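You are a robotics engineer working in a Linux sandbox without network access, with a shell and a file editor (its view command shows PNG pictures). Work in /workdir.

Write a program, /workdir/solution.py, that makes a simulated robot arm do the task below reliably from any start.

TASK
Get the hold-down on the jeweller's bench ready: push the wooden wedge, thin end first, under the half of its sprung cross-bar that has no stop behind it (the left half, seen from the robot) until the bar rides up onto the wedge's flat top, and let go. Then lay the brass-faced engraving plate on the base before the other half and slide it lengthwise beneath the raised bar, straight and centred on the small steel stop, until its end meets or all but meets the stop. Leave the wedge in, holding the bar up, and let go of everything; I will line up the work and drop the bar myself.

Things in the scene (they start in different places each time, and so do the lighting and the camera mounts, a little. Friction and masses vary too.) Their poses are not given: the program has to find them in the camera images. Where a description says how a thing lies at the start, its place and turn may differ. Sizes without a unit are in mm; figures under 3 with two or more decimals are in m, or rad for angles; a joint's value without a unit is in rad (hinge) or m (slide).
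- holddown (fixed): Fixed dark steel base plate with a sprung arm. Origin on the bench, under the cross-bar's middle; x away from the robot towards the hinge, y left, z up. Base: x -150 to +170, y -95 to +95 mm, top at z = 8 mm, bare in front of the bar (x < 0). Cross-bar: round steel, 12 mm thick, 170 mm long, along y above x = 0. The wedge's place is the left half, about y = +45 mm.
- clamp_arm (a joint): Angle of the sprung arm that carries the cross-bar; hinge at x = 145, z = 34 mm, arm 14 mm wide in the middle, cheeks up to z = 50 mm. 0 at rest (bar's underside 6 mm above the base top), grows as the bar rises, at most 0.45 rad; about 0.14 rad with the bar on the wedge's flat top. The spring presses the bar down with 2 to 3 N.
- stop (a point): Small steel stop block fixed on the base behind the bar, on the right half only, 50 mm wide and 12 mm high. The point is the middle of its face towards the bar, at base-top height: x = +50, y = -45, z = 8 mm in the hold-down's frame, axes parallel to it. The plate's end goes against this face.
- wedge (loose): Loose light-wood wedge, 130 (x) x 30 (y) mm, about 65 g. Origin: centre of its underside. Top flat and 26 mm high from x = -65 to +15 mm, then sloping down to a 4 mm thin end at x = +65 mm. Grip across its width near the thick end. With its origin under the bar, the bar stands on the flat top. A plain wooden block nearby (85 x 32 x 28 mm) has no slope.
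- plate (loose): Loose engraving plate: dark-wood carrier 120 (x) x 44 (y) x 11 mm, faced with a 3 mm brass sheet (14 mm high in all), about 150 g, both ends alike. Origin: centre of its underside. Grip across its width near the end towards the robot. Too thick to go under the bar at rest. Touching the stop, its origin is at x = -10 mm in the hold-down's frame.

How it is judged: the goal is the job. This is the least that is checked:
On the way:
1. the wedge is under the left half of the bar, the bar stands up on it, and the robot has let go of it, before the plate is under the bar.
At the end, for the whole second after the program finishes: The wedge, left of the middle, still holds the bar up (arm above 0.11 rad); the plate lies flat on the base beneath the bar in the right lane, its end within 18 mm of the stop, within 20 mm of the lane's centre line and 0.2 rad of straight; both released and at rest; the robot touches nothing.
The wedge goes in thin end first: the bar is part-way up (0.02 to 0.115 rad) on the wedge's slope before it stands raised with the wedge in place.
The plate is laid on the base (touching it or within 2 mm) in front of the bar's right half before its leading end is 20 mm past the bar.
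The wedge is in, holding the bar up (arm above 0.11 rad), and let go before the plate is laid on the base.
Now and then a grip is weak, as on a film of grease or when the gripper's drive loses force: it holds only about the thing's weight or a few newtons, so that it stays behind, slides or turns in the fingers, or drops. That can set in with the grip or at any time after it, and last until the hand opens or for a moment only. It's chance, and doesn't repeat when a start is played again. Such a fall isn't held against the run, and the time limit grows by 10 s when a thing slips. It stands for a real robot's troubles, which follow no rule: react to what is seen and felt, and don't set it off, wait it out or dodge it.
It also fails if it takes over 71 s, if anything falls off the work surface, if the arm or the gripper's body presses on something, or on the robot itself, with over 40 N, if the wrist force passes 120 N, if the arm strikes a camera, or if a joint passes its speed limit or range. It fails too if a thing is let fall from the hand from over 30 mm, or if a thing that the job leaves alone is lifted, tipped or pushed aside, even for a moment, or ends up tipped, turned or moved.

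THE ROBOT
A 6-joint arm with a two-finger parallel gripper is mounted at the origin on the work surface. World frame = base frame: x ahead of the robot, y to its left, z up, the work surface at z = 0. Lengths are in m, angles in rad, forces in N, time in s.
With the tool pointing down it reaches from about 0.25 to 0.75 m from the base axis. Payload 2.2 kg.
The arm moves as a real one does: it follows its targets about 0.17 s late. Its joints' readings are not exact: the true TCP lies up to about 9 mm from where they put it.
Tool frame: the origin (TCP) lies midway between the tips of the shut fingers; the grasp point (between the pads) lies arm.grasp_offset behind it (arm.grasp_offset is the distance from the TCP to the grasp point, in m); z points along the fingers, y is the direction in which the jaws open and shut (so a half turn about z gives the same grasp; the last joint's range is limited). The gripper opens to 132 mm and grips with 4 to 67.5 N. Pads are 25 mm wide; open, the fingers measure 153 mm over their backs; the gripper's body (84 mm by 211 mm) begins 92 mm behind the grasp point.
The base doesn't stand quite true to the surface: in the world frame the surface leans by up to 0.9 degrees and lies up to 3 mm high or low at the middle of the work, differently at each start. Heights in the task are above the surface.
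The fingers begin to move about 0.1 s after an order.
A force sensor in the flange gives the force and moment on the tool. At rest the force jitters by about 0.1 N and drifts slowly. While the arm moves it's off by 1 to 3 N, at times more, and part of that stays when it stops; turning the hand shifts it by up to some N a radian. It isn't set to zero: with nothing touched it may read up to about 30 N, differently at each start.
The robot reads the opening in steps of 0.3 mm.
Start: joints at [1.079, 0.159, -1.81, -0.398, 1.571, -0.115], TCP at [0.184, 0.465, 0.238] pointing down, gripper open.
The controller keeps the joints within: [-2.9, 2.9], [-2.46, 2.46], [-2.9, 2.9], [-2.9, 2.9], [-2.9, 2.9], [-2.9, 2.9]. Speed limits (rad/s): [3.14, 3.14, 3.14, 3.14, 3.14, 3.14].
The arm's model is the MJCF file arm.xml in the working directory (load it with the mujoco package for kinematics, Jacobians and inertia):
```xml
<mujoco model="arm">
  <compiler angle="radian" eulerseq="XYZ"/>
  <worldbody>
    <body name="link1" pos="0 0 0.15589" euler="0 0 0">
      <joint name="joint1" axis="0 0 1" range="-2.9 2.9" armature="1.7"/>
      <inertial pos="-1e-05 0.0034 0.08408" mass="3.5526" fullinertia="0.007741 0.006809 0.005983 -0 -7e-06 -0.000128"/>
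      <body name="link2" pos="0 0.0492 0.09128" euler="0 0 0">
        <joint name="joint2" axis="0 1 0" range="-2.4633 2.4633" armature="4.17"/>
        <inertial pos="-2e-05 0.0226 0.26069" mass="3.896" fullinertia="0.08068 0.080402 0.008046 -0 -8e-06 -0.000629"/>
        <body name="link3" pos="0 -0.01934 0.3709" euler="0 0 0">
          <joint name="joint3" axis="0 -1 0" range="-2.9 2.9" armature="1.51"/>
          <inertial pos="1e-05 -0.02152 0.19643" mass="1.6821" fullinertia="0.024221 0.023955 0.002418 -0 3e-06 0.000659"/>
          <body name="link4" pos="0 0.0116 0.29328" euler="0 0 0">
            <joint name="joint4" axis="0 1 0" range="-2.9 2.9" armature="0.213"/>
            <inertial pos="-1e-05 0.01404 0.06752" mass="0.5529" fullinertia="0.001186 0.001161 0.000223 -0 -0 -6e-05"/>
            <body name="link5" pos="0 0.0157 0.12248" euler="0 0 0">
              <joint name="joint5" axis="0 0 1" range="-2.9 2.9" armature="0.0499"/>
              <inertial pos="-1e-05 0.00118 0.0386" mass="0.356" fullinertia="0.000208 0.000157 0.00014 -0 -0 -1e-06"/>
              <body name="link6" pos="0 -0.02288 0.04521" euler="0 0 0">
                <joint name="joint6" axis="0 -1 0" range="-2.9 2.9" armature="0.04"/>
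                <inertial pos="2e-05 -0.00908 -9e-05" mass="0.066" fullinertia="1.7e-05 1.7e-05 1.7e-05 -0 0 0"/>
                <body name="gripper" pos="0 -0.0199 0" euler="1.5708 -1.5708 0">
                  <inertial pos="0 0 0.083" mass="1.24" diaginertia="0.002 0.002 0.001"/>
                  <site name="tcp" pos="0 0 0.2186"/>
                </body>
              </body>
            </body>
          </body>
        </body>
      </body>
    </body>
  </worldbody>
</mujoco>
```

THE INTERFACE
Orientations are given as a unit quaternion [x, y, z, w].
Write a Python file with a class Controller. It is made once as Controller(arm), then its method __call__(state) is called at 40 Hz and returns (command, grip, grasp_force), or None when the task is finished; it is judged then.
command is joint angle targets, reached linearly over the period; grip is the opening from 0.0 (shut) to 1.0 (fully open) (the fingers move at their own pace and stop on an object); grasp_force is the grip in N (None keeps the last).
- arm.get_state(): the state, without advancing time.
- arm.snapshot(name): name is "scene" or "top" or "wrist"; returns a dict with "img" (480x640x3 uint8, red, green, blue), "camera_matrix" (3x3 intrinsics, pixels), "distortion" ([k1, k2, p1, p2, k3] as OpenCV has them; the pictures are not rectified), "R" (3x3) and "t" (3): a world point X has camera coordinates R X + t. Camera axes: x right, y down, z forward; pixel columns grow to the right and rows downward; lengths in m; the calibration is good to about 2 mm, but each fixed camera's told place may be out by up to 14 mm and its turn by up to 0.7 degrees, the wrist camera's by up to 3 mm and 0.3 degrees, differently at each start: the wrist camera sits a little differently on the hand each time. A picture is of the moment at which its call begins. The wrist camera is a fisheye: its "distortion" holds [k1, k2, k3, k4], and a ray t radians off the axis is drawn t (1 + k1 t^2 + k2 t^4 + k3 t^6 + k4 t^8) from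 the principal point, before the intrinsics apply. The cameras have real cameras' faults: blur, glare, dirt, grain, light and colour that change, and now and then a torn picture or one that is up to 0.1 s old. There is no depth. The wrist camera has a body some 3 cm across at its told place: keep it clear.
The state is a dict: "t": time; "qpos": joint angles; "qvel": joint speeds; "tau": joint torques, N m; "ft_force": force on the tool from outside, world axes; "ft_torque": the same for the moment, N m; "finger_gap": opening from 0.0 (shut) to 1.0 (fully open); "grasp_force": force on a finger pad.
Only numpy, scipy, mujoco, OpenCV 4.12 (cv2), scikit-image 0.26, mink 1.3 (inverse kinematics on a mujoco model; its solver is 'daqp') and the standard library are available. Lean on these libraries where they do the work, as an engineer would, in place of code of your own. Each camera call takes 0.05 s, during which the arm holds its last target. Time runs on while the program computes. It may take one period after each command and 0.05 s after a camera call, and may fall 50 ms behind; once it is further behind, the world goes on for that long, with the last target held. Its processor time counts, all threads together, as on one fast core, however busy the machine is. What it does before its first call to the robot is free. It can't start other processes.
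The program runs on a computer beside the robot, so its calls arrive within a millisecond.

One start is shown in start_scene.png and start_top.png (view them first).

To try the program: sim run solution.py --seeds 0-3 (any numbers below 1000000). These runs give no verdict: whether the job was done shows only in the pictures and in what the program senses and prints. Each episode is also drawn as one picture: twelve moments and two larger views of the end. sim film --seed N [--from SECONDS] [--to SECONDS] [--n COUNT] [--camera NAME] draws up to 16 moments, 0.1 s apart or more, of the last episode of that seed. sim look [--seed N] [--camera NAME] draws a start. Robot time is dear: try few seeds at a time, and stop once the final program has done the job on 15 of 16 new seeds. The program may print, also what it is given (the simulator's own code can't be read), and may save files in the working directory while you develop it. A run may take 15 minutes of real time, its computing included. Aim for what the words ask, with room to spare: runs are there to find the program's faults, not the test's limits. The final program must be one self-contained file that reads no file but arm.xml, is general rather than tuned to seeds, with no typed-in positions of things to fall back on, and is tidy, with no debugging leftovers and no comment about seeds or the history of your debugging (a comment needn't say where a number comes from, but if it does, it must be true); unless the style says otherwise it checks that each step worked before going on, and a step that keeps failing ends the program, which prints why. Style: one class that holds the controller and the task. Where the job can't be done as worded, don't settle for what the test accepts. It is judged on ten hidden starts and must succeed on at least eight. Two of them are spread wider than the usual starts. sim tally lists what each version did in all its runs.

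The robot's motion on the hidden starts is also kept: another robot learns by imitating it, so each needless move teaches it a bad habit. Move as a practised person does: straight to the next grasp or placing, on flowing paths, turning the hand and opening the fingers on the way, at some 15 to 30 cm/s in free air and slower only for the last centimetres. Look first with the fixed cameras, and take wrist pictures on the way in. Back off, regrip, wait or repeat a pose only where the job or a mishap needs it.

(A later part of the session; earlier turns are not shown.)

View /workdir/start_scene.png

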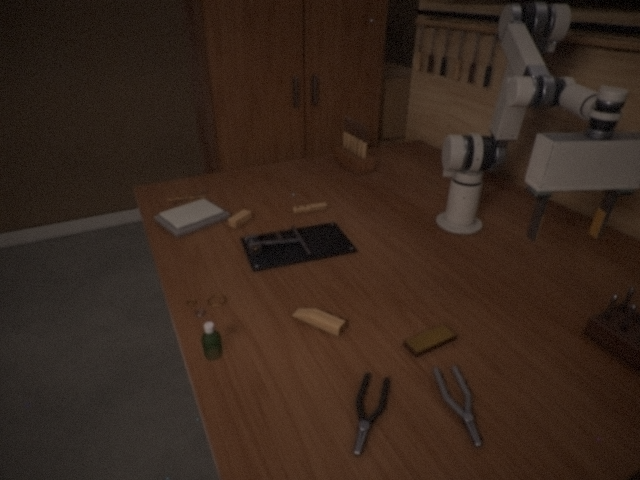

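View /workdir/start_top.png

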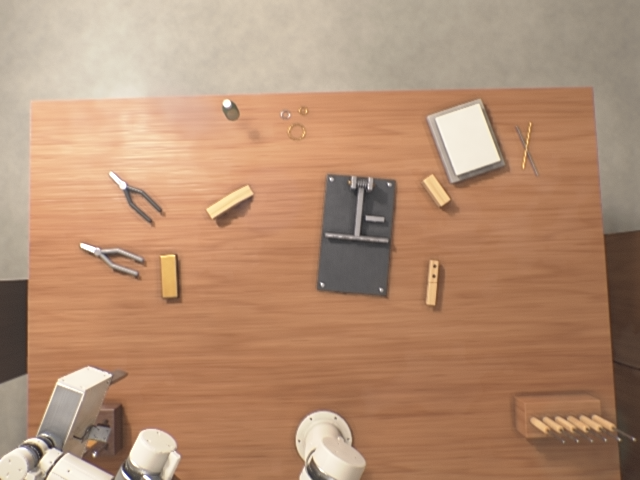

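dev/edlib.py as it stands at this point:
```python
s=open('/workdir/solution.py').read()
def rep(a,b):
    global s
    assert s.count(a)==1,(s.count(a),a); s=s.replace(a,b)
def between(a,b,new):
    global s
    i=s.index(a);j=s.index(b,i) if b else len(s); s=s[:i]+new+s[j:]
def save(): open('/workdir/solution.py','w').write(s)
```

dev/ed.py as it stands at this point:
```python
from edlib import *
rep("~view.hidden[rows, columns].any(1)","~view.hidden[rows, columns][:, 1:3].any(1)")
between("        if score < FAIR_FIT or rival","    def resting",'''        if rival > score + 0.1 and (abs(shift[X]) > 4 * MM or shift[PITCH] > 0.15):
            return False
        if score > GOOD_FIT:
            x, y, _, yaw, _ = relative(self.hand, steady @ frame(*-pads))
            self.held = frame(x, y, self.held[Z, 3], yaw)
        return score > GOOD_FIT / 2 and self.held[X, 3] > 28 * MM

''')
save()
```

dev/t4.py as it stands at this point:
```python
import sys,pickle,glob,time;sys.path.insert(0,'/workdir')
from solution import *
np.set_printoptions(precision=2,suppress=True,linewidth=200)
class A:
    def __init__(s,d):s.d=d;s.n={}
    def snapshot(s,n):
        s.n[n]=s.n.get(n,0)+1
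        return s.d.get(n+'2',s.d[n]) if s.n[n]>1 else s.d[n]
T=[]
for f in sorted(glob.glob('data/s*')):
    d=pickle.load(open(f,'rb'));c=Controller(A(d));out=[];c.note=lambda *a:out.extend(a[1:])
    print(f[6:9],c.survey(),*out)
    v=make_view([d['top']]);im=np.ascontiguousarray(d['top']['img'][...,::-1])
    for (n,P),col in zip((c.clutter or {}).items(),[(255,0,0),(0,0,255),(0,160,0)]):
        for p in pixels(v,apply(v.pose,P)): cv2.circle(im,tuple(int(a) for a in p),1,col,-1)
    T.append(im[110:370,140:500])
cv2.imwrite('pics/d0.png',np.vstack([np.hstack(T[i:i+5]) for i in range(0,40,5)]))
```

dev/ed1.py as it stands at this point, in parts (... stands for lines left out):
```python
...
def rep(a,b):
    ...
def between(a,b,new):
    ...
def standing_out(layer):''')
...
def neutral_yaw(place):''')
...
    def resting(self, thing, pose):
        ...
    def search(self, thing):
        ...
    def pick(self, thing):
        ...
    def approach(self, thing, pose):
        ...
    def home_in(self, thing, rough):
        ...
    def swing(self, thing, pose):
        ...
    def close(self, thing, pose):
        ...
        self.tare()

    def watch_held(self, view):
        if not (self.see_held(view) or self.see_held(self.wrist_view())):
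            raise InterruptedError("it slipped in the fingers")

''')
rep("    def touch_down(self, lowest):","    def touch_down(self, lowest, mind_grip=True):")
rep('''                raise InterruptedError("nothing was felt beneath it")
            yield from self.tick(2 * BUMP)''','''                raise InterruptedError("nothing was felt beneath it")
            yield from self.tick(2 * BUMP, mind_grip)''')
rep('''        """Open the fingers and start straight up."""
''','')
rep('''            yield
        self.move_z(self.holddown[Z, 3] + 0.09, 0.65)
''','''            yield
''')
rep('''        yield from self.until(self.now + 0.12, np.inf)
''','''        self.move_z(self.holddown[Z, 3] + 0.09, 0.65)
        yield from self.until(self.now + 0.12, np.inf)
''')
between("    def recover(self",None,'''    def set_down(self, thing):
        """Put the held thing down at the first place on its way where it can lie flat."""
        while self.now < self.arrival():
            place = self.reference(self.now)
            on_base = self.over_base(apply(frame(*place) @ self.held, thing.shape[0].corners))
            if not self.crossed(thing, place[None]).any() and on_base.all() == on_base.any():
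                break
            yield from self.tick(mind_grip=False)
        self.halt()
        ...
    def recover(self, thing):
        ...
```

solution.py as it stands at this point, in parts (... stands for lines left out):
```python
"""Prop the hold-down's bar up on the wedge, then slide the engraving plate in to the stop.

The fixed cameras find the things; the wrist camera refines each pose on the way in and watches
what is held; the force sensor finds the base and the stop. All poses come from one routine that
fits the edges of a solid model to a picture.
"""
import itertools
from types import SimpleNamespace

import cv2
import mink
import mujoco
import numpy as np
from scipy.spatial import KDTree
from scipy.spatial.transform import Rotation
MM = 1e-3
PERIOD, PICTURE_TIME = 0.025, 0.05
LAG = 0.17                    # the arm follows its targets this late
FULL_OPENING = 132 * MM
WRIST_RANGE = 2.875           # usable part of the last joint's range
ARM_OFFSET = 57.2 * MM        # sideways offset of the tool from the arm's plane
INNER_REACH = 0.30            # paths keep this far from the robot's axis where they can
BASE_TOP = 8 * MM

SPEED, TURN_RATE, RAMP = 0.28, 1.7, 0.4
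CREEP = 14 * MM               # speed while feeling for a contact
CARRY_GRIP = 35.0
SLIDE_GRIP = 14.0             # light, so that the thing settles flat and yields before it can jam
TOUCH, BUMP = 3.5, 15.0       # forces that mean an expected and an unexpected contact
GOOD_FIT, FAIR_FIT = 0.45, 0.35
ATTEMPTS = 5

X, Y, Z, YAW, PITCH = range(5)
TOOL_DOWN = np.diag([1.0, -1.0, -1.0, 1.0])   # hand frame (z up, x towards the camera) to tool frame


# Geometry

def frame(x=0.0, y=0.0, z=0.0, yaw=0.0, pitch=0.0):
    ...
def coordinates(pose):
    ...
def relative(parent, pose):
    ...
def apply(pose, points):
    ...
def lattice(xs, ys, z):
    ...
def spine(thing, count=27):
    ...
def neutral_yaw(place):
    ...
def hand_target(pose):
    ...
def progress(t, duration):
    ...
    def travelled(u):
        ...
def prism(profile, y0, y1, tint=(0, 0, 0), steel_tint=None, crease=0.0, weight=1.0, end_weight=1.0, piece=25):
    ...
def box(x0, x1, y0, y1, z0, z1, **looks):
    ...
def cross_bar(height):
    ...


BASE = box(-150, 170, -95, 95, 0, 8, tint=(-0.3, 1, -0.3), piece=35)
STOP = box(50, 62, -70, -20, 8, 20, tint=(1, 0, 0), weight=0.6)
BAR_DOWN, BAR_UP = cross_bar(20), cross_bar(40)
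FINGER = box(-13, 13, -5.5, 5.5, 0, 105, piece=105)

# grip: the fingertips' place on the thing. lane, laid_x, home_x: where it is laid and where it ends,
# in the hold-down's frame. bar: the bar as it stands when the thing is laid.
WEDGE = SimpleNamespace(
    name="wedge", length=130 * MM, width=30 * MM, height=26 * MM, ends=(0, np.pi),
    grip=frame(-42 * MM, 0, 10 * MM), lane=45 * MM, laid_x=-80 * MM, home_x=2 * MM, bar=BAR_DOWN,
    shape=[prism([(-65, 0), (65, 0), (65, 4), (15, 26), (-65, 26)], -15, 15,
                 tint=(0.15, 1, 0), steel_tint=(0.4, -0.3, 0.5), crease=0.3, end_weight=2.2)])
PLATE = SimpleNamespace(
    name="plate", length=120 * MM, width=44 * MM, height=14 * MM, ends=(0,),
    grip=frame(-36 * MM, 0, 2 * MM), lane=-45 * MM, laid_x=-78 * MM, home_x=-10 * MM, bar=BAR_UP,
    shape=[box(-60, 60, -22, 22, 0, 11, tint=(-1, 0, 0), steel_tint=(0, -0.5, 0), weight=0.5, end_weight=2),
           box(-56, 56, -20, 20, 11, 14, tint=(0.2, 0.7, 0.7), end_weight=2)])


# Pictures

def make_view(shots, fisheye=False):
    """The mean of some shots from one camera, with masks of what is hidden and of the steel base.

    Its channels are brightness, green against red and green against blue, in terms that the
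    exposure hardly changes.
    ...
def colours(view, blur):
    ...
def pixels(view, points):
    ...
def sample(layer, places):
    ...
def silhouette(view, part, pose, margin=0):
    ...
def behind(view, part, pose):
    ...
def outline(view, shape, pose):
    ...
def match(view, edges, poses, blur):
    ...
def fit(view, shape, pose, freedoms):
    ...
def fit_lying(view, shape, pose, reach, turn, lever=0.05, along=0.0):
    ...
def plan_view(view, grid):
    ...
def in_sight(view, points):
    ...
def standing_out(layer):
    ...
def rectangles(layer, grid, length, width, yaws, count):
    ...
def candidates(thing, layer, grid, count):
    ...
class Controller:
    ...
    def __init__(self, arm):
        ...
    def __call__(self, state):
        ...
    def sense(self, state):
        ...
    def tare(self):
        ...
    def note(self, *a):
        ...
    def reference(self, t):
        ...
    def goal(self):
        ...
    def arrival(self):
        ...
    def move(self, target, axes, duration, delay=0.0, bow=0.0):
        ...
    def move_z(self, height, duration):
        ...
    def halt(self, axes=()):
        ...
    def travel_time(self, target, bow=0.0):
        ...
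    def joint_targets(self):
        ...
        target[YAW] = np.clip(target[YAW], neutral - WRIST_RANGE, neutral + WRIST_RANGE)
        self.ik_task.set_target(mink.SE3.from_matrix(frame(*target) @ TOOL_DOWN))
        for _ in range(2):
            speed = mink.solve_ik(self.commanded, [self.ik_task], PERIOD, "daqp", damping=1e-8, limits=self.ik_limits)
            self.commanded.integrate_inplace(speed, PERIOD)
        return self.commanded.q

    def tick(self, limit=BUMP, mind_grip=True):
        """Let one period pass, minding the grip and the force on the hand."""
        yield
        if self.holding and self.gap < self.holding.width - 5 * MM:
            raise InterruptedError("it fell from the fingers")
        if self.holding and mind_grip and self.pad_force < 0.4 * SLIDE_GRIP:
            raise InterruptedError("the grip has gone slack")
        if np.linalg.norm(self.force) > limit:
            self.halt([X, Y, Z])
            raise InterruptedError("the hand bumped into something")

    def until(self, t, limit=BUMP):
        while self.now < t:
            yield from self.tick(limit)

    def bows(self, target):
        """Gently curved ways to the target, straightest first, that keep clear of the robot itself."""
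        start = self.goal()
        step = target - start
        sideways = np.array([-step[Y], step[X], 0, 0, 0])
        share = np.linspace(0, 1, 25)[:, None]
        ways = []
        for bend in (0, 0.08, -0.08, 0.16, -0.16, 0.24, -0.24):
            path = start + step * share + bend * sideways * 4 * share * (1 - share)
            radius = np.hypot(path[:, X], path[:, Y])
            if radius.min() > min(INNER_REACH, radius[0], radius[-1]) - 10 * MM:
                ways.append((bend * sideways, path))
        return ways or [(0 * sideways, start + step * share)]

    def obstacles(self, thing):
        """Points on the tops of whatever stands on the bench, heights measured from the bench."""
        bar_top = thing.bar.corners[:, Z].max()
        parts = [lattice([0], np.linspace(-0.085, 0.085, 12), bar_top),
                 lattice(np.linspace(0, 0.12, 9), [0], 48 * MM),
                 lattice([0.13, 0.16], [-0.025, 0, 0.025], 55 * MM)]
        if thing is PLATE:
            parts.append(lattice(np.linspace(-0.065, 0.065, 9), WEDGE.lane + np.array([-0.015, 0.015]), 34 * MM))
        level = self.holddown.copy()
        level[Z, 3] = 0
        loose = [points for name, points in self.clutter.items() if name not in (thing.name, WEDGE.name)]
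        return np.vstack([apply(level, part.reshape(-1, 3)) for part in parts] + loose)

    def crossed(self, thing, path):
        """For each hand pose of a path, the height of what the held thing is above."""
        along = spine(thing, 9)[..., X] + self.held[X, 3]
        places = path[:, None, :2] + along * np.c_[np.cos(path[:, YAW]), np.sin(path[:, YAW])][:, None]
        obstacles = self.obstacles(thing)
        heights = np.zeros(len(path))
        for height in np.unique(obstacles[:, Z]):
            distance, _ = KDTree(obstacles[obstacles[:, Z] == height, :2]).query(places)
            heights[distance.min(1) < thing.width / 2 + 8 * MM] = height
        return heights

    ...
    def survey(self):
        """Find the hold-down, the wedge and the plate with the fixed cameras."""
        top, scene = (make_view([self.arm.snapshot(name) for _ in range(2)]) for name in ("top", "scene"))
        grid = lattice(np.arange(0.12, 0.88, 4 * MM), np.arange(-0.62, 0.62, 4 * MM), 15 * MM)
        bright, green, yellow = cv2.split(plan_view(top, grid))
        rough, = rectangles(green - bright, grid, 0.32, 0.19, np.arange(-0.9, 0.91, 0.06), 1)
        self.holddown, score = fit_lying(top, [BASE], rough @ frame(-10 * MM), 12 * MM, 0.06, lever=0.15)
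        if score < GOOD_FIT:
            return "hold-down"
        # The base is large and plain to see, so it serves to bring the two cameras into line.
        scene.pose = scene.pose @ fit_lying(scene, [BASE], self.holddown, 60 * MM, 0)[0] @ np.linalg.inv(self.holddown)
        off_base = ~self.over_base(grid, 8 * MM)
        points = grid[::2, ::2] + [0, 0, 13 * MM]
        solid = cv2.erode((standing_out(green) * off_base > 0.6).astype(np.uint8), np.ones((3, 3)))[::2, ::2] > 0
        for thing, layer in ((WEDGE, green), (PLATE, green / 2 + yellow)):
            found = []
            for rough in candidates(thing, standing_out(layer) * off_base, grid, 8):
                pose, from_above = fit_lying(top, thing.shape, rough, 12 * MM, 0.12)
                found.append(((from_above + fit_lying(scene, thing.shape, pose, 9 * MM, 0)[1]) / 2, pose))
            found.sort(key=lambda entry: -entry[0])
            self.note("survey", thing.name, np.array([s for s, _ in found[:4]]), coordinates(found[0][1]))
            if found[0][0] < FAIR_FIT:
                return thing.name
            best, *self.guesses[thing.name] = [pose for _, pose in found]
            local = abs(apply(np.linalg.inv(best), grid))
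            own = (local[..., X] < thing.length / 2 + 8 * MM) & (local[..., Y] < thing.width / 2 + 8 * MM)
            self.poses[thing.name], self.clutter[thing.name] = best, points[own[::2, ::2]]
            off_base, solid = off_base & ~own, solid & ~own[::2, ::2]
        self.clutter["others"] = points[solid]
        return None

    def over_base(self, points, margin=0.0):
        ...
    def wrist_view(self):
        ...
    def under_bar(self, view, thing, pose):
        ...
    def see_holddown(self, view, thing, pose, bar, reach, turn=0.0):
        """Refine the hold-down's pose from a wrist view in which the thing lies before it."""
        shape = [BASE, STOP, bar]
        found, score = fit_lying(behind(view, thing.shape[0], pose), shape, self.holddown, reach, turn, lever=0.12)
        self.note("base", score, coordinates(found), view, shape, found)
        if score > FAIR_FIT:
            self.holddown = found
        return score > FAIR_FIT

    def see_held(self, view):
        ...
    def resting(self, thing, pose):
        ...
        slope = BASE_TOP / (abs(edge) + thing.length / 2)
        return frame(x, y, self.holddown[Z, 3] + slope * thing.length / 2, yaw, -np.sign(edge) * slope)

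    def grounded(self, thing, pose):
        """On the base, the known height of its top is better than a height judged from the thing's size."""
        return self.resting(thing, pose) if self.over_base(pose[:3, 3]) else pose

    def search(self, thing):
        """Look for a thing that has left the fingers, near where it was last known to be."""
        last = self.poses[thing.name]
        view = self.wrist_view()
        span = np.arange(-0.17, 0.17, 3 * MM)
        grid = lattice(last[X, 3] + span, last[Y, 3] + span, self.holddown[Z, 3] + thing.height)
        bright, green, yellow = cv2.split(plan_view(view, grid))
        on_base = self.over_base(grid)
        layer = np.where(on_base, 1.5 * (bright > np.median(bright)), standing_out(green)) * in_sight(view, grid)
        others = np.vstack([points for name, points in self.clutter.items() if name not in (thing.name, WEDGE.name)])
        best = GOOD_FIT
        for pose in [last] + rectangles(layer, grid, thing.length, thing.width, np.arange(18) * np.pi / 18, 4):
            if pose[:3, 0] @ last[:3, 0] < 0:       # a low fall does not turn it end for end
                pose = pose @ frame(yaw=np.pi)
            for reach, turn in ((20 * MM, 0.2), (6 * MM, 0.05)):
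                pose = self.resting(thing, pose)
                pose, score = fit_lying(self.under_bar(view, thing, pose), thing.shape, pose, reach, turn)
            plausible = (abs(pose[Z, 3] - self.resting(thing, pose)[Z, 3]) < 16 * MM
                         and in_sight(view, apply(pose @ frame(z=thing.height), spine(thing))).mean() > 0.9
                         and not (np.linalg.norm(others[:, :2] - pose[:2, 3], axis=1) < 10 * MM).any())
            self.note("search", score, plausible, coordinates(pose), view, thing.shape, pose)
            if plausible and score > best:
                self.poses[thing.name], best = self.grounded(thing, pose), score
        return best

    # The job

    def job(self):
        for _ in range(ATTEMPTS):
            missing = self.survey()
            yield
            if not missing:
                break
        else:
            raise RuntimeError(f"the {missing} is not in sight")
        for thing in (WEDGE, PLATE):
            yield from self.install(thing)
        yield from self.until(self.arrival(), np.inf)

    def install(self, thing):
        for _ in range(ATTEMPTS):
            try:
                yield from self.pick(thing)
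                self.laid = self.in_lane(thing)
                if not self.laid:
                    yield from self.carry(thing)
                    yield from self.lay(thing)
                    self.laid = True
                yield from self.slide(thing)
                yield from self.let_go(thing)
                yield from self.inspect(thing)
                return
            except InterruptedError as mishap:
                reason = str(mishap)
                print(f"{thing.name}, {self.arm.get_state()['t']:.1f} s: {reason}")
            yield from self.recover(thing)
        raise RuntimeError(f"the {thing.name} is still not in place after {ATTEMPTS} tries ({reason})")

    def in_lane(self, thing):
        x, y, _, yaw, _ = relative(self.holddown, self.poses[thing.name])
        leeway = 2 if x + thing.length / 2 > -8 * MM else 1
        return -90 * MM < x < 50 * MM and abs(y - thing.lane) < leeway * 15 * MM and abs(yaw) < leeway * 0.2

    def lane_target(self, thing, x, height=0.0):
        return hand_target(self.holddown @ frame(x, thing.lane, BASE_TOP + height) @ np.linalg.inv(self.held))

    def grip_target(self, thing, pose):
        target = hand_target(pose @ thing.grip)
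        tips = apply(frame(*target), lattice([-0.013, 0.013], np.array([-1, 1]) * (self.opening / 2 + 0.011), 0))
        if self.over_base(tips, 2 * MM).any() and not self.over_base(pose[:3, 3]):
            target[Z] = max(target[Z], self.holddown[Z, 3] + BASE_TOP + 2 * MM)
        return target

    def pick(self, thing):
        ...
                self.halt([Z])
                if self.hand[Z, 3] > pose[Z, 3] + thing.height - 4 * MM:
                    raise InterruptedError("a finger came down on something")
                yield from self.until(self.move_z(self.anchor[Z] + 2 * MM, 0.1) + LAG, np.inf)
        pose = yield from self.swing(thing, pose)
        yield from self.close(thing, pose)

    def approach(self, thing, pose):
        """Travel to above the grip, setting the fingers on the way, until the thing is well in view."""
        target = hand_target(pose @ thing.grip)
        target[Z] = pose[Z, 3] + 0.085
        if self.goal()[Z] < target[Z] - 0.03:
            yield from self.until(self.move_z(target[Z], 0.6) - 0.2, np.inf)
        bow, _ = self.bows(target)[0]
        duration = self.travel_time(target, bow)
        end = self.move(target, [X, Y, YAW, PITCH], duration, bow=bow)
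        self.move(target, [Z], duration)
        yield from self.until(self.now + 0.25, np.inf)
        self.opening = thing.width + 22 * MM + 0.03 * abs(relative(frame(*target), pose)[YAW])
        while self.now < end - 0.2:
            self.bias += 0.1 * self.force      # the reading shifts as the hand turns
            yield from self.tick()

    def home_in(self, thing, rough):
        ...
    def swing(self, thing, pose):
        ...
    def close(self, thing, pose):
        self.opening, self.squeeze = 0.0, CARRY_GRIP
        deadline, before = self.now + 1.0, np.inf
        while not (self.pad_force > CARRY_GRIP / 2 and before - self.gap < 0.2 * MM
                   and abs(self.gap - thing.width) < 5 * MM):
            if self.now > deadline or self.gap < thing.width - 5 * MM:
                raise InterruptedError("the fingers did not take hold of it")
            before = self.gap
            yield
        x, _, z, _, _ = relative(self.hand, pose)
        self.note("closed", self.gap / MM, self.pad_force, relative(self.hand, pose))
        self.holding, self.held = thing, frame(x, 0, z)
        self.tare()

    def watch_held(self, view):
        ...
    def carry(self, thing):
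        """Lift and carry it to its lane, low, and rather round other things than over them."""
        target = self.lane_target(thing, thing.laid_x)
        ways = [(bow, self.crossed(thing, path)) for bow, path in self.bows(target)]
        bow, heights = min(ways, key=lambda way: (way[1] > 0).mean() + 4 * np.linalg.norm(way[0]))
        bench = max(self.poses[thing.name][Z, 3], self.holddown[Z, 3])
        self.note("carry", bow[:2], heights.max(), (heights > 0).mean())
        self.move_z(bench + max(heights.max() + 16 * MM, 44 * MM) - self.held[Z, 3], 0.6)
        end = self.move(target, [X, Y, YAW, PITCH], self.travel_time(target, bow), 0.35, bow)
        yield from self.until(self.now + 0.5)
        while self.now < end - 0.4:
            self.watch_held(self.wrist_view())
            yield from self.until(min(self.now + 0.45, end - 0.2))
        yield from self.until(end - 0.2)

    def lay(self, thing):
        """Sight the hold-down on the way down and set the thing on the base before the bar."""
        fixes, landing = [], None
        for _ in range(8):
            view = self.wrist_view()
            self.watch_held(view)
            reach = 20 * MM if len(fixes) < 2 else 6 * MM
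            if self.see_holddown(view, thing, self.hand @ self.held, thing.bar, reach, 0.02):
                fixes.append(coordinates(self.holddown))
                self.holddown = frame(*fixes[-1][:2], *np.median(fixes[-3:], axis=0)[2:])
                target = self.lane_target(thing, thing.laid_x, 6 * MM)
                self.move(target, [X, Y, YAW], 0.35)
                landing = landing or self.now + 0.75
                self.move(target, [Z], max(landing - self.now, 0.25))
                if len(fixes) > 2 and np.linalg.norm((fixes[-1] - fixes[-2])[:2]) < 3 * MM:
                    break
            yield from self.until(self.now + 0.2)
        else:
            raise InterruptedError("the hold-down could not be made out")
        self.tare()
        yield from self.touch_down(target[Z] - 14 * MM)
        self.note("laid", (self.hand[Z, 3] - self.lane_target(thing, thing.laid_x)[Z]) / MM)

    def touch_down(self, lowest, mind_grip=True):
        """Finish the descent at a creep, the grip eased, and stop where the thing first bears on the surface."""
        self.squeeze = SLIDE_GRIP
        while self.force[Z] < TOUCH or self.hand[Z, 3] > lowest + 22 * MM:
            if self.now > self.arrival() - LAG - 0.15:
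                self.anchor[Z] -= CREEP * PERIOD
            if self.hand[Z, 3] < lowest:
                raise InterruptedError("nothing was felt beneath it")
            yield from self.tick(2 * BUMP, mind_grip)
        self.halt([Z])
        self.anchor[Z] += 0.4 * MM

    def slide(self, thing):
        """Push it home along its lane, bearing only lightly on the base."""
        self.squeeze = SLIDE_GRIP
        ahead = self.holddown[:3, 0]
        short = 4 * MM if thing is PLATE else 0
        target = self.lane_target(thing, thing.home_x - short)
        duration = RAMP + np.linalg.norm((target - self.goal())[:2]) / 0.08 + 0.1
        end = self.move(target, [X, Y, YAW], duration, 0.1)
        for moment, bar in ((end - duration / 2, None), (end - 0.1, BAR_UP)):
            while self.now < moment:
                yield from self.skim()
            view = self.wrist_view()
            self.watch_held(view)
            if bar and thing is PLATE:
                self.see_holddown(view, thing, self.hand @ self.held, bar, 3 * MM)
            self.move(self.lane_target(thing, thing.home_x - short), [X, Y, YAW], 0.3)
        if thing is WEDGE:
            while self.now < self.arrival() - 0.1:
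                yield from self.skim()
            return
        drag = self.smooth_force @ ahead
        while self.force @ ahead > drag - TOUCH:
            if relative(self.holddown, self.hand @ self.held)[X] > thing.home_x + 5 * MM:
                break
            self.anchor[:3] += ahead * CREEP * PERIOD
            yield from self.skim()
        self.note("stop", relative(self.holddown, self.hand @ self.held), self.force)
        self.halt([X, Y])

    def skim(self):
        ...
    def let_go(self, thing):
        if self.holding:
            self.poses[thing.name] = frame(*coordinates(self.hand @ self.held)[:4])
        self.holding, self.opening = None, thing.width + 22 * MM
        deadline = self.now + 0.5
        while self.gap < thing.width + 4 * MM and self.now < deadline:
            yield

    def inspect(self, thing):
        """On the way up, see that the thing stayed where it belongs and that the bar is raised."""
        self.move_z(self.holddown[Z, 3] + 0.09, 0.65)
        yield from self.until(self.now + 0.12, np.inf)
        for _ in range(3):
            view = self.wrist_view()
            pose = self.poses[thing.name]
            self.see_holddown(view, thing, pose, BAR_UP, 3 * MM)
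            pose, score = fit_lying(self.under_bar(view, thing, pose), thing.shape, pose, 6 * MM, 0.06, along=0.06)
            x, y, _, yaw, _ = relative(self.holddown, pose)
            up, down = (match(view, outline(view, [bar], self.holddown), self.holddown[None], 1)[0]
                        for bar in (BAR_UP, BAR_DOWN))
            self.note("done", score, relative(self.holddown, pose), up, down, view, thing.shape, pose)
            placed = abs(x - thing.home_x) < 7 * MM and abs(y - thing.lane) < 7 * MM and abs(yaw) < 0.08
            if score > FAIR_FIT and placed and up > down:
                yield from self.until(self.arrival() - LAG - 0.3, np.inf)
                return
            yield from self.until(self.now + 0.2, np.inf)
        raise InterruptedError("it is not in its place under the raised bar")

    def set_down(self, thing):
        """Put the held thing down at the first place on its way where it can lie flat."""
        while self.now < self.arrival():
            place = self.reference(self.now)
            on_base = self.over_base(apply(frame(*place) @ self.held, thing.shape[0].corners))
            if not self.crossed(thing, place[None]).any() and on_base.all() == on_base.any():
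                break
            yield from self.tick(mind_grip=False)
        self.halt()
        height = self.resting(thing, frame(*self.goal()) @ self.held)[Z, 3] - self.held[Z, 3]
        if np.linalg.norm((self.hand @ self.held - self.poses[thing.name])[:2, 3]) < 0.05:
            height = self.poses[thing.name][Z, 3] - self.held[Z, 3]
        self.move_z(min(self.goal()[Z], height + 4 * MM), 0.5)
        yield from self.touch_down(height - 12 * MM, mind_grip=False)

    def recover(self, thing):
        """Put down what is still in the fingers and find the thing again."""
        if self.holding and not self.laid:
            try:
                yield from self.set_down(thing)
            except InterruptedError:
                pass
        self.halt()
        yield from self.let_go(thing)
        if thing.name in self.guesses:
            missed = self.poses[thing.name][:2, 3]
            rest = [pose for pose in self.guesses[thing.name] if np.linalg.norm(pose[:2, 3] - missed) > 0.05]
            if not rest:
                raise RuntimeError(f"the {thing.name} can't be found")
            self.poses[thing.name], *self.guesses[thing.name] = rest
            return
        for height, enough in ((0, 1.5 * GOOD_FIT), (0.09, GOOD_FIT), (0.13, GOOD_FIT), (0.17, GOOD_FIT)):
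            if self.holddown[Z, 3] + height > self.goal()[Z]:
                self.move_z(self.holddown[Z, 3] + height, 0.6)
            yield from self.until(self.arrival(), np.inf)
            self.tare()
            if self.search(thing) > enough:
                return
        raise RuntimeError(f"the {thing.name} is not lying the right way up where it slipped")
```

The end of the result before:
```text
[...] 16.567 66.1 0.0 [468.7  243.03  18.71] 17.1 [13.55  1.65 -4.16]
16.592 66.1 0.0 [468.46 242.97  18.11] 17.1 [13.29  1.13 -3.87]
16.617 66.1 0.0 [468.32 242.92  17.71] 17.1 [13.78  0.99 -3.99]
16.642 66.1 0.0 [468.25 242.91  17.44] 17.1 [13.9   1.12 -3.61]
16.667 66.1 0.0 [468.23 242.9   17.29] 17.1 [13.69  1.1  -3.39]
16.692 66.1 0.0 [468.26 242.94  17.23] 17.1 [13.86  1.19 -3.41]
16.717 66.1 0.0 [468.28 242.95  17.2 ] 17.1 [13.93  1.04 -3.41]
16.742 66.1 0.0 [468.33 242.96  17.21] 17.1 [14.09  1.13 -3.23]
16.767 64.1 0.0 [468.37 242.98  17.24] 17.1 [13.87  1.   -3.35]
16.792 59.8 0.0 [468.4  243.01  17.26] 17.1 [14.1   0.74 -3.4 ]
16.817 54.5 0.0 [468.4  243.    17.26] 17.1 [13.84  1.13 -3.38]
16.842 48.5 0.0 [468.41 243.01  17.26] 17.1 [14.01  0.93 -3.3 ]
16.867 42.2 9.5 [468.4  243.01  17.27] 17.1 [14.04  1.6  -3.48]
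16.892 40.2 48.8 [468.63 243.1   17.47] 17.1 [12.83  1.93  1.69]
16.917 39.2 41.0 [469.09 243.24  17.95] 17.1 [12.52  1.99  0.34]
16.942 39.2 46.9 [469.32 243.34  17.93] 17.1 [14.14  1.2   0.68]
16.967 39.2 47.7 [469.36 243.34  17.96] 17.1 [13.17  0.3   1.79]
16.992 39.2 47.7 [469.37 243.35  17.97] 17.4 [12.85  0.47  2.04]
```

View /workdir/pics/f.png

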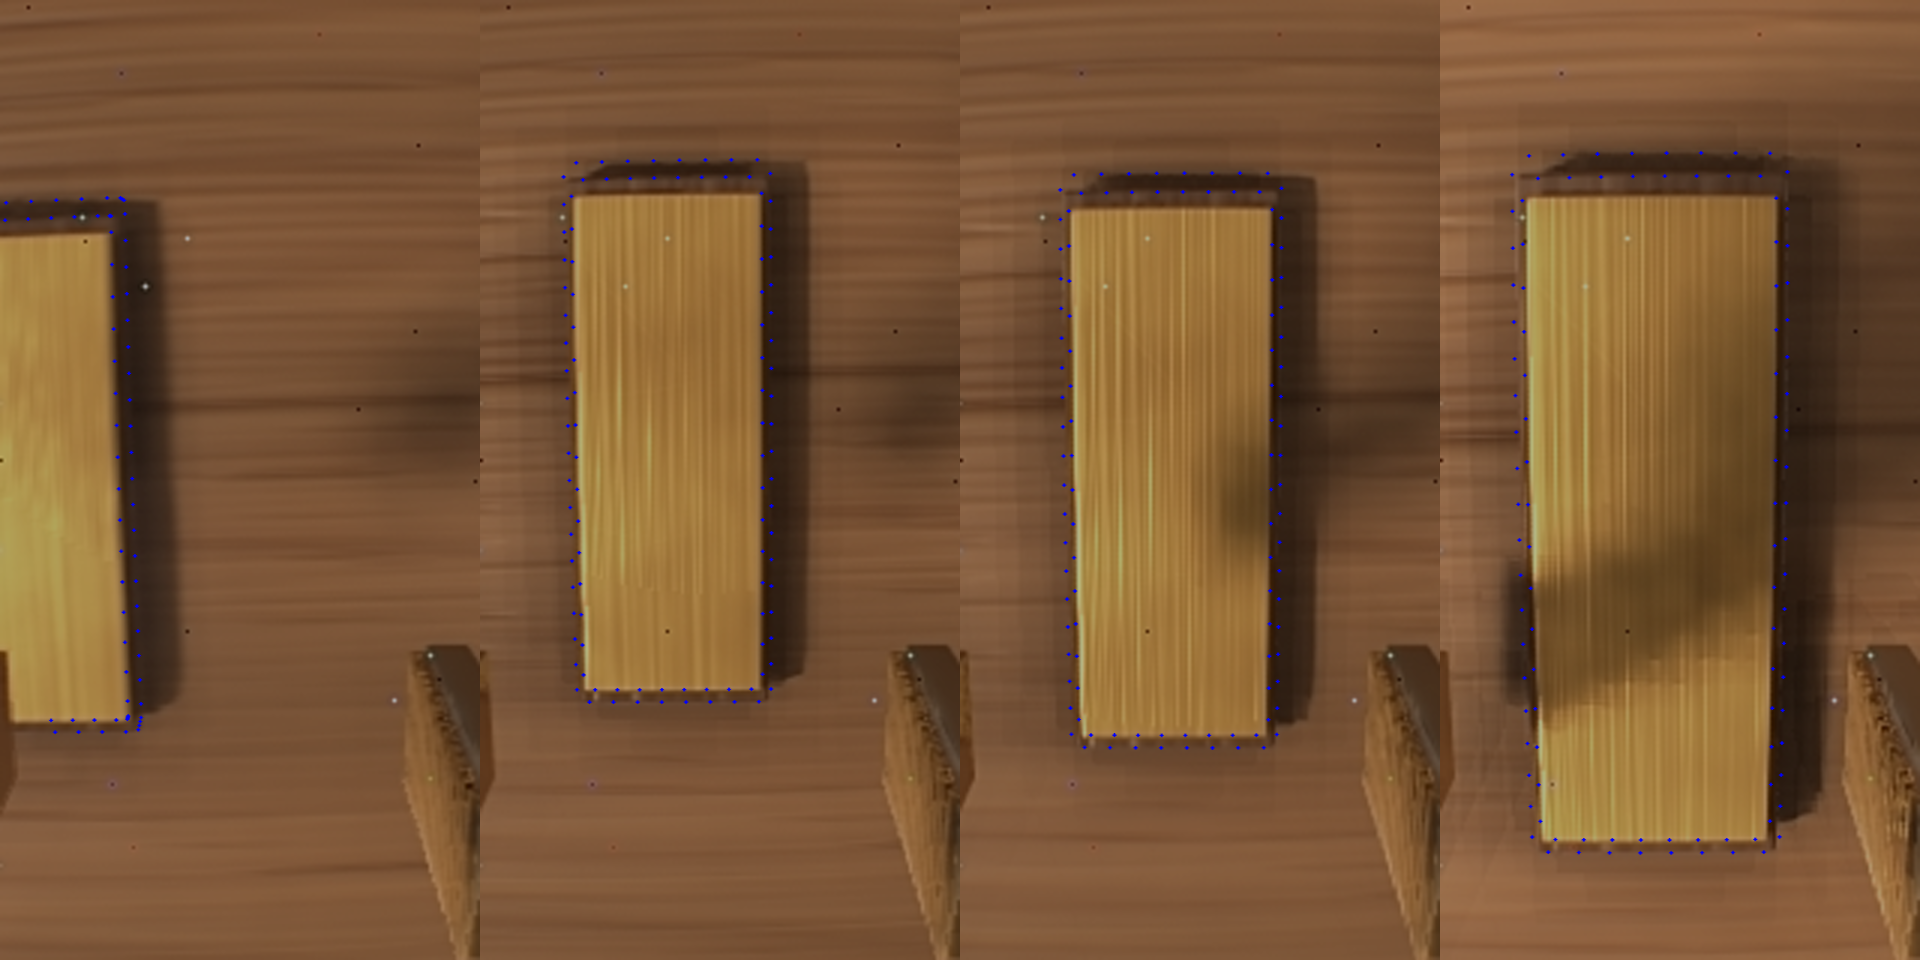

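```bash
cd /workdir; cat > dev/t7.py <<'E'
import sys,pickle,glob;sys.path.insert(0,'/workdir')
import solution as S
from solution import *
np.set_printoptions(precision=1,suppress=True,linewidth=220)
cases=[]
for f in sorted(glob.glob('logs/s*.pkl')):
    if f in('logs/s2.pkl','logs/s15.pkl'): continue
    L=pickle.load(open(f,'rb'));fx=[];truth=None
    for tag,i,shape,pose,hid in L['fits']:
        if len(shape)!=2: continue
        n,st,shot=L['shots'][i];v=make_view([shot],True);v.hidden=np.unpackbits(hid).reshape(480,640)
        if tag=='fix': fx.append((v,pose))
        if len(fx)==4: break
    if len(fx)==4: cases.append((f,fx))
def variant(w,tint,ew): return [box(-60,60,-22,22,0,11,tint=(-1,0,0),weight=w,end_weight=2),box(-56,56,-20,20,11,14,tint=tint,end_weight=ew)]
for name,sh in [('now',variant(.5,(.2,.7,.7),2)),('w.2',variant(.2,(.2,.7,.7),2)),('w0',variant(0,(.2,.7,.7),2)),('w.2 soft',variant(.2,(.3,.3,.4),2))]:
    print(name);R=[];SC=[]
    for f,fx in cases:
        z=[]
        for v,p in fx[1:]:
            for dz in (-.005,.005):
                q,sc=fit_lying(v,sh,p@frame(.002,0,dz),.012,.05);z.append((q[2,3]-fx[-1][1][2,3])*1e3);SC.append(sc)
        R.append(z)
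    R=np.array(R);print(' last',R[:,-1],'\n spread',np.ptp(R,axis=1),'score',np.min(SC).round(2),np.mean(SC).round(2))
print([f[6:-4] for f,_ in cases])
E
python dev/t7.py
```

```text
now
 last [-0.2  0.2 -0.2  0.2 -0.1 -0.2 -0.  -5.2 -0.2 -0.1 -0.  -0.2 -0.2  0.1 -0.1] 
 spread [1.1 1.2 1.5 2.8 1.3 2.3 1.9 8.2 0.8 1.4 2.4 0.7 6.5 1.2 1.8] score 0.82 0.96
w.2
 last [-0.2  0.5  0.1  0.5 -0.1  0.1  0.2 -4.6 -0.   0.1  0.2 -0.2 -0.1 -0.2  0.2] 
 spread [1.2 1.  0.8 1.9 0.9 1.7 1.8 8.2 1.2 1.2 2.1 0.6 1.7 0.5 1.4] score 0.93 1.06
w0
 last [-0.2  0.5  0.1  0.6 -0.1  0.2  1.1 -4.6  0.2 -0.1  1.1 -0.2 -0.1  0.1  0.1] 
 spread [1.2 0.5 1.  1.4 0.3 1.5 1.9 1.5 1.3 0.7 0.3 0.6 1.5 0.6 1.5] score 1.03 1.17
w.2 soft
 last [-0.2  0.5  0.1  0.4  0.1  0.1  0.6 -4.6  0.2  0.1  0.2 -0.5 -0.1 -0.2  0.1] 
 spread [1.  0.8 0.8 1.8 0.5 2.  1.4 7.9 1.  0.8 2.  0.9 7.1 0.4 1.6] score 0.88 0.99
['0', '10', '11', '12', '13', '14', '16', '17', '18', '19', '36', '4', '7', '8', '9']
```

```bash
cd /workdir; cat > dev/ed.py <<'E'
from edlib import *
between("# grip: the fingertips'","# Pictures",'''WEDGE_BODY = prism([(-65, 0), (65, 0), (65, 4), (15, 26), (-65, 26)], -15, 15,
                   tint=(0.15, 1, 0), steel_tint=(0.4, -0.3, 0.5), crease=0.3, end_weight=2.2)
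CARRIER = box(-60, 60, -22, 22, 0, 11, tint=(-1, 0, 0), weight=0.5, end_weight=2)
BRASS = box(-56, 56, -20, 20, 11, 14, tint=(0.2, 0.7, 0.7), end_weight=2)

# shape, far_shape: what the wrist camera and the fixed cameras fit (close up, the dark carrier is
# easily mistaken for a shadow). hue: the mix of channels in which the thing stands out from the bench.
# grip: the fingertips' place on it. lane, laid_x, home_x: where it is laid and where it ends, in the
# hold-down's frame. bar: the bar as it stands when the thing is laid.
WEDGE = SimpleNamespace(
    name="wedge", length=130 * MM, width=30 * MM, height=26 * MM, ends=(0, np.pi),
    body=WEDGE_BODY, shape=[WEDGE_BODY], far_shape=[WEDGE_BODY], hue=np.float32([0, 1, 0]),
    grip=frame(-42 * MM, 0, 10 * MM), lane=45 * MM, laid_x=-80 * MM, home_x=1 * MM, bar=BAR_DOWN)
PLATE = SimpleNamespace(
    name="plate", length=120 * MM, width=44 * MM, height=14 * MM, ends=(0,),
    body=CARRIER, shape=[BRASS], far_shape=[CARRIER, BRASS], hue=np.float32([0, 0.5, 1]),
    grip=frame(-36 * MM, 0, 2.7 * MM), lane=-45 * MM, laid_x=-78 * MM, home_x=-10 * MM, bar=BAR_UP)


''')
import edlib
edlib.s=edlib.s.replace("thing.shape[0]","thing.body")
rep("bright, green, yellow = cv2.split(plan_view(top, grid))","plan = plan_view(top, grid)\n        bright, green, _ = cv2.split(plan)")
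rep("for thing, layer in ((WEDGE, green), (PLATE, green / 2 + yellow)):","for thing in (WEDGE, PLATE):")
rep("standing_out(layer) * off_base","standing_out(plan @ thing.hue) * off_base")
rep("fit_lying(top, thing.shape,","fit_lying(top, thing.far_shape,")
rep("fit_lying(scene, thing.shape,","fit_lying(scene, thing.far_shape,")
between("    def tick(self","    def bows",'''    def tick(self, limit=BUMP, mind_grip=True):
        """Let one period pass, minding the grip and the force on the hand."""
        yield
        if self.holding and self.gap < self.holding.width - LOST:
            raise InterruptedError("it fell from the fingers")
        if self.holding and mind_grip and self.pad_force < 0.4 * SLIDE_GRIP:
            raise InterruptedError("the grip has gone slack")
        if np.linalg.norm(self.force) > limit:
            self.halt([X, Y, Z])
            raise InterruptedError("the hand bumped into something")

    def until(self, t):
        """Move through free air, where a slow change of the force reading is only drift."""
        while self.now < t:
            self.bias = self.bias + 0.04 * self.force
            yield from self.tick()

    def unload(self):
        """Back away from whatever the hand is pressing on."""
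        deadline = self.now + 0.6
        while np.linalg.norm(self.force) > 2 * TOUCH and self.now < deadline:
            away = self.force / np.linalg.norm(self.force)
            away[Z] = max(away[Z], 0.3)
            self.anchor[:3] += away * 20 * MM * PERIOD
            yield

''')
rep("ATTEMPTS = 5\n","LOST = 6.5 * MM               # the fingers close by more than this beyond a thing's width: it is gone\nATTEMPTS = 5\n")
between("    def obstacles(self","    def crossed",'''    def fixtures(self, thing):
        """Points on the tops of the hold-down's parts and of the wedge once in, heights from the bench."""
        parts = [lattice([0], np.linspace(-0.085, 0.085, 18), thing.bar.corners[:, Z].max()),
                 lattice(np.linspace(0, 0.12, 13), [0], 48 * MM),
                 lattice([0.056], np.linspace(-0.07, -0.02, 6), 20 * MM),
                 lattice([0.13, 0.145, 0.16], [-0.025, 0, 0.025], 55 * MM)]
        if thing is PLATE:
            parts.append(lattice(np.linspace(-0.065, 0.065, 14), WEDGE.lane + np.array([-0.01, 0.01]), 34 * MM))
        level = self.holddown.copy()
        level[Z, 3] = 0
        return np.vstack([apply(level, part.reshape(-1, 3)) for part in parts])

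    def obstacles(self, thing):
        loose = [self.clutter["others"]] + [self.clutter[PLATE.name]] * (thing is WEDGE)
        return np.vstack([self.fixtures(thing), *loose])

''')
between("    def search(self","    # The job",'''    def search(self, thing):
        """Look for a thing that has left the fingers, near where it was last known to be. Returns the score."""
        last = self.poses[thing.name]
        view = self.wrist_view()
        span = np.arange(-0.17, 0.17, 3 * MM)
        grid = lattice(last[X, 3] + span, last[Y, 3] + span, self.holddown[Z, 3] + thing.height)
        plan, on_base, visible = plan_view(view, grid), self.over_base(grid), in_sight(view, grid)
        layer = np.zeros(visible.shape)
        for ground, hue in ((visible & ~on_base, thing.hue), (visible & on_base, (0.3, 0, 0.5))):
            if ground.any():
                layer[ground] = np.clip(plan[ground] @ hue - np.median(plan[ground] @ hue), 0, 2)
        # It can be neither among the other loose things nor across the hold-down's parts, save under the bar.
        obstacles = self.obstacles(thing)
        taken = KDTree(obstacles[obstacles[:, Z] != thing.bar.corners[:, Z].max(), :2])
        layer[taken.query(grid[..., :2])[0] < 10 * MM] = 0
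        best = 0.0
        for pose in [last] + rectangles(layer, grid, thing.length, thing.width, np.arange(18) * np.pi / 18, 4):
            if pose[:3, 0] @ last[:3, 0] < 0:       # a low fall does not turn it end for end
                pose = pose @ frame(yaw=np.pi)
            for reach, turn in ((20 * MM, 0.2), (6 * MM, 0.05)):
                pose = self.resting(thing, pose)
                pose, score = fit_lying(self.under_bar(view, thing, pose), thing.shape, pose, reach, turn)
            middle = apply(pose @ frame(z=thing.height), spine(thing))
            plausible = (abs(pose[Z, 3] - self.resting(thing, pose)[Z, 3]) < 20 * MM
                         and in_sight(view, middle).mean() > 0.9
                         and (taken.query(middle[..., :2])[0] < 8 * MM).mean() < 0.08)
            self.note("search", score, plausible, coordinates(pose), view, thing.shape, pose)
            if plausible and score > max(best, GOOD_FIT):
                found, best = self.grounded(thing, pose), score
        return (found, best) if best else (None, 0.0)

''')
rep("last known to be. Returns the score.","last known to be: pose and score.")
rep('''        best = 0.0
        for pose in [last]''','''        found = [(None, 0.0)]
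        for pose in [last]''')
rep('''            if plausible and score > max(best, GOOD_FIT):
                found, best = self.grounded(thing, pose), score
        return (found, best) if best else (None, 0.0)
''','''            if plausible:
                found.append((self.grounded(thing, pose), score))
        return max(found, key=lambda entry: entry[1])
''')
rep("yield from self.until(self.arrival(), np.inf)\n\n    def install","yield from self.until(self.arrival())\n\n    def install")
between("    def grip_target(self","    def approach(",'''    def fingertips(self, thing, pose):
        """Points on the open fingers' tips when they stand astride the grip."""
        across = (thing.width + CLEARANCE) / 2 + np.array([0, 11 * MM])
        return apply(pose @ thing.grip, lattice([-0.013, 0, 0.013], [*across, *-across], 0))

    def grip_target(self, thing, pose):
        target = hand_target(pose @ thing.grip)
        if self.over_base(self.fingertips(thing, pose), MM).any() and not self.over_base(pose[:3, 3]):
            target[Z] = max(target[Z], self.holddown[Z, 3] + BASE_TOP + 1.5 * MM)
        return target

    def choose_end(self, thing):
        """The thing's pose, the plate's turned so that it is gripped at its nearer end if the fingers fit there."""
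        pose = self.poses[thing.name]
        ends = [pose] if thing is WEDGE else [pose, pose @ frame(yaw=np.pi)]
        fixtures = KDTree(self.fixtures(thing)[:, :2])
        for pose in sorted(ends, key=lambda end: abs(relative(self.holddown, end)[YAW])):
            if fixtures.query(self.fingertips(thing, pose)[..., :2])[0].min() > 9 * MM:
                return pose
        raise RuntimeError(f"the {thing.name} lies where the fingers can't get at it")

    def pick(self, thing):
        pose = self.poses[thing.name] = self.choose_end(thing)
        x, y, z, yaw, _ = relative(self.hand, pose @ thing.grip)
        if abs(x) < 60 * MM and abs(y) < 6 * MM and abs(yaw) < 0.15 and z > -45 * MM:
            # The fingers are still astride it.
            self.move(self.grip_target(thing, pose), [X, Y, Z, YAW, PITCH], 0.3 + 12 * np.hypot(x, z))
        else:
            pose = yield from self.home_in(thing, pose)
        while self.now < self.arrival() - 0.05:
            yield
            if self.force[Z] > 2 * TOUCH:
                self.note("tips touched", (self.hand[Z, 3] - pose[Z, 3]) / MM)
                self.halt([Z])
                if self.hand[Z, 3] > pose[Z, 3] + thing.height - 3 * MM:
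                    raise InterruptedError("a finger came down on something")
                yield from self.clear_surface()
        pose = yield from self.swing(thing, pose)
        yield from self.close(thing, pose)

    def clear_surface(self):
        """Lift the fingertips just off what they touch. The joints stick, so go by the measured height."""
        touching, deadline = self.hand[Z, 3], self.now + 1.0
        while (self.force[Z] > TOUCH or self.hand[Z, 3] < touching + 0.7 * MM) and self.now < deadline:
            self.anchor[Z] += 10 * MM * PERIOD
            yield
        self.halt([Z])
        self.anchor[Z] += MM

''')
rep("ATTEMPTS = 5\n","CLEARANCE = 22 * MM           # the fingers open this much wider than the thing\nATTEMPTS = 5\n")
rep("self.move_z(target[Z], 0.6) - 0.2, np.inf)","self.move_z(target[Z], 0.6) - 0.2)")
rep("self.until(self.now + 0.25, np.inf)","self.until(self.now + 0.25)")
rep("thing.width + 22 * MM + 0.03","thing.width + CLEARANCE + 0.03")
rep('''        while self.now < end - 0.2:
            self.bias += 0.1 * self.force      # the reading shifts as the hand turns
            yield from self.tick()
''','''        yield from self.until(end - 0.2)
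''')
rep("abs(self.gap - thing.width) < 5 * MM):","abs(self.gap - thing.width) < LOST):")
rep("or self.gap < thing.width - 5 * MM:","or self.gap < thing.width - LOST:")
rep('''        self.holding, self.held = thing, frame(x, 0, z)
        self.tare()
''','''        self.holding, self.held = thing, frame(x, 0, z)
''')
between("    def touch_down","    def slide(",'''    def touch_down(self, lowest):
        """Finish the descent at a creep, the grip eased, and stop where the thing first bears on the base."""
        self.squeeze = SLIDE_GRIP
        while self.force[Z] < TOUCH or self.hand[Z, 3] > lowest + 22 * MM:
            if self.now > self.arrival() - LAG - 0.15:
                self.anchor[Z] -= CREEP * PERIOD
            if self.hand[Z, 3] < lowest:
                raise InterruptedError("nothing was felt beneath it")
            yield from self.tick(2 * BUMP)
        self.halt([Z])
        self.anchor[Z] += 0.4 * MM
        for _ in range(4):
            yield from self.skim()
        if self.force[Z] > BUMP:
            yield from self.clear_surface()

''')
rep("duration, 0.1)\n        for moment","duration)\n        for moment")
rep("None, thing.width + 22 * MM","None, thing.width + CLEARANCE")
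rep("self.until(self.now + 0.12, np.inf)","self.until(self.now + 0.12)")
rep("self.until(self.arrival() - LAG - 0.3, np.inf)","self.until(self.arrival() - LAG - 0.3)")
rep("self.until(self.now + 0.2, np.inf)","self.until(self.now + 0.2)")
between("        height = self.resting(thing, frame(*self.goal())","        if thing.name in self.guesses:\n            missed",'''        pose, start = frame(*self.goal()) @ self.held, self.poses[thing.name]
        near_start = np.linalg.norm((pose - start)[:2, 3]) < 0.1 and not self.over_base(pose[:3, 3])
        height = (start if near_start else self.resting(thing, pose))[Z, 3] - self.held[Z, 3] + 3 * MM
        if self.goal()[Z] > height:
            self.move_z(height, 0.3 + 12 * (self.goal()[Z] - height))
        while self.now < self.arrival() - 0.1:
            yield from self.tick(mind_grip=False)

    def recover(self, thing):
        """Put down what is still in the fingers and find the thing again."""
        if self.holding and not self.laid:
            with contextlib.suppress(InterruptedError):
                yield from self.set_down(thing)
        self.halt()
        yield from self.unload()
        yield from self.let_go(thing)
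''')
between("        for height, enough in",None,'''        # Look from just above it first, then from higher up.
        for height, enough in ((0.0, 0.75), (0.09, 0.6), (0.13, GOOD_FIT), (0.17, GOOD_FIT)):
            base_top = self.holddown[Z, 3] + BASE_TOP
            end = self.move_z(max(self.goal()[Z] + 8 * MM, base_top + height), 0.6 if height else 0.25)
            while self.now < end + LAG:
                yield
            self.tare()
            pose, score = self.search(thing)
            if score > enough:
                self.poses[thing.name] = pose
                return
        raise RuntimeError(f"the {thing.name} is not lying the right way up where it slipped")
''')
rep("import itertools","import contextlib\nimport itertools")
rep('''                    self.laid = True
''','''                    self.laid = True
''')
rep('''        self.squeeze = SLIDE_GRIP
        ahead =''','''        self.squeeze = SLIDE_GRIP
        ahead =''')
save()
E
python dev/ed.py; grep -n "np.inf" solution.py
cat > dev/t8.py <<'E'
import sys,pickle;sys.path.insert(0,'/workdir')
from solution import *
np.set_printoptions(precision=3,suppress=True,linewidth=220)
L=pickle.load(open('logs/s15.pkl','rb'))
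class A:
    def get_state(s): return s.st
    def snapshot(s,n): return s.shot
a=A();c=Controller(a);c.pictures=0;c.note=lambda *x:print(*x[:4])
c.holddown=[f[3] for f in L['fits'] if f[0]=='base'][-1];c.clutter={'others':np.zeros((0,3))}
c.poses['plate']=frame(.52,-.107,.05,-.26)
for n,st,shot in L['shots']:
    if 15<st['t']<16.2: a.st,a.shot=st,shot;p,s=c.search(PLATE);print(s,coordinates(p))
E
python dev/t8.py;  python dev/t4.py | cut -c1-130 | sed -n '1p;15p;40p'
```

```text
396:        return max([start + duration for *_, start, duration in self.moves], default=-np.inf) + LAG
799:        deadline, before = self.now + 1.0, np.inf
000 None wedge [0.83 0.69 0.59 0.59] [ 0.62  0.28  0.   -0.92 -0.  ] plate [0.76 0.48 0.46 0.45] [ 0.55 -0.2   0.    3.02 -0.  ]
014 None wedge [0.97 0.82 0.58 0.58] [ 0.56  0.22  0.    2.13 -0.  ] plate [0.57 0.45 0.4  0.38] [ 0.52 -0.33  0.    2.48 -0.  ]
039 None wedge [0.73 0.64 0.6  0.58] [ 0.36  0.37  0.   -2.97 -0.  ] plate [0.55 0.43 0.41 0.39] [ 0.45 -0.17  0.    0.31 -0.  ]
Traceback (most recent call last):
  File "/workdir/dev/t8.py", line 12, in <module>
    if 15<st['t']<16.2: a.st,a.shot=st,shot;p,s=c.search(PLATE);print(s,coordinates(p))
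                                                ~~~~~~~~^^^^^^^
  File "/workdir/solution.py", line 608, in search
    obstacles = self.obstacles(thing)
  File "/workdir/solution.py", line 482, in obstacles
    loose = [self.clutter["others"]] + [self.clutter[PLATE.name]] * (thing is WEDGE)
                                        ~~~~~~~~~~~~^^^^^^^^^^^^
KeyError: 'plate'
```

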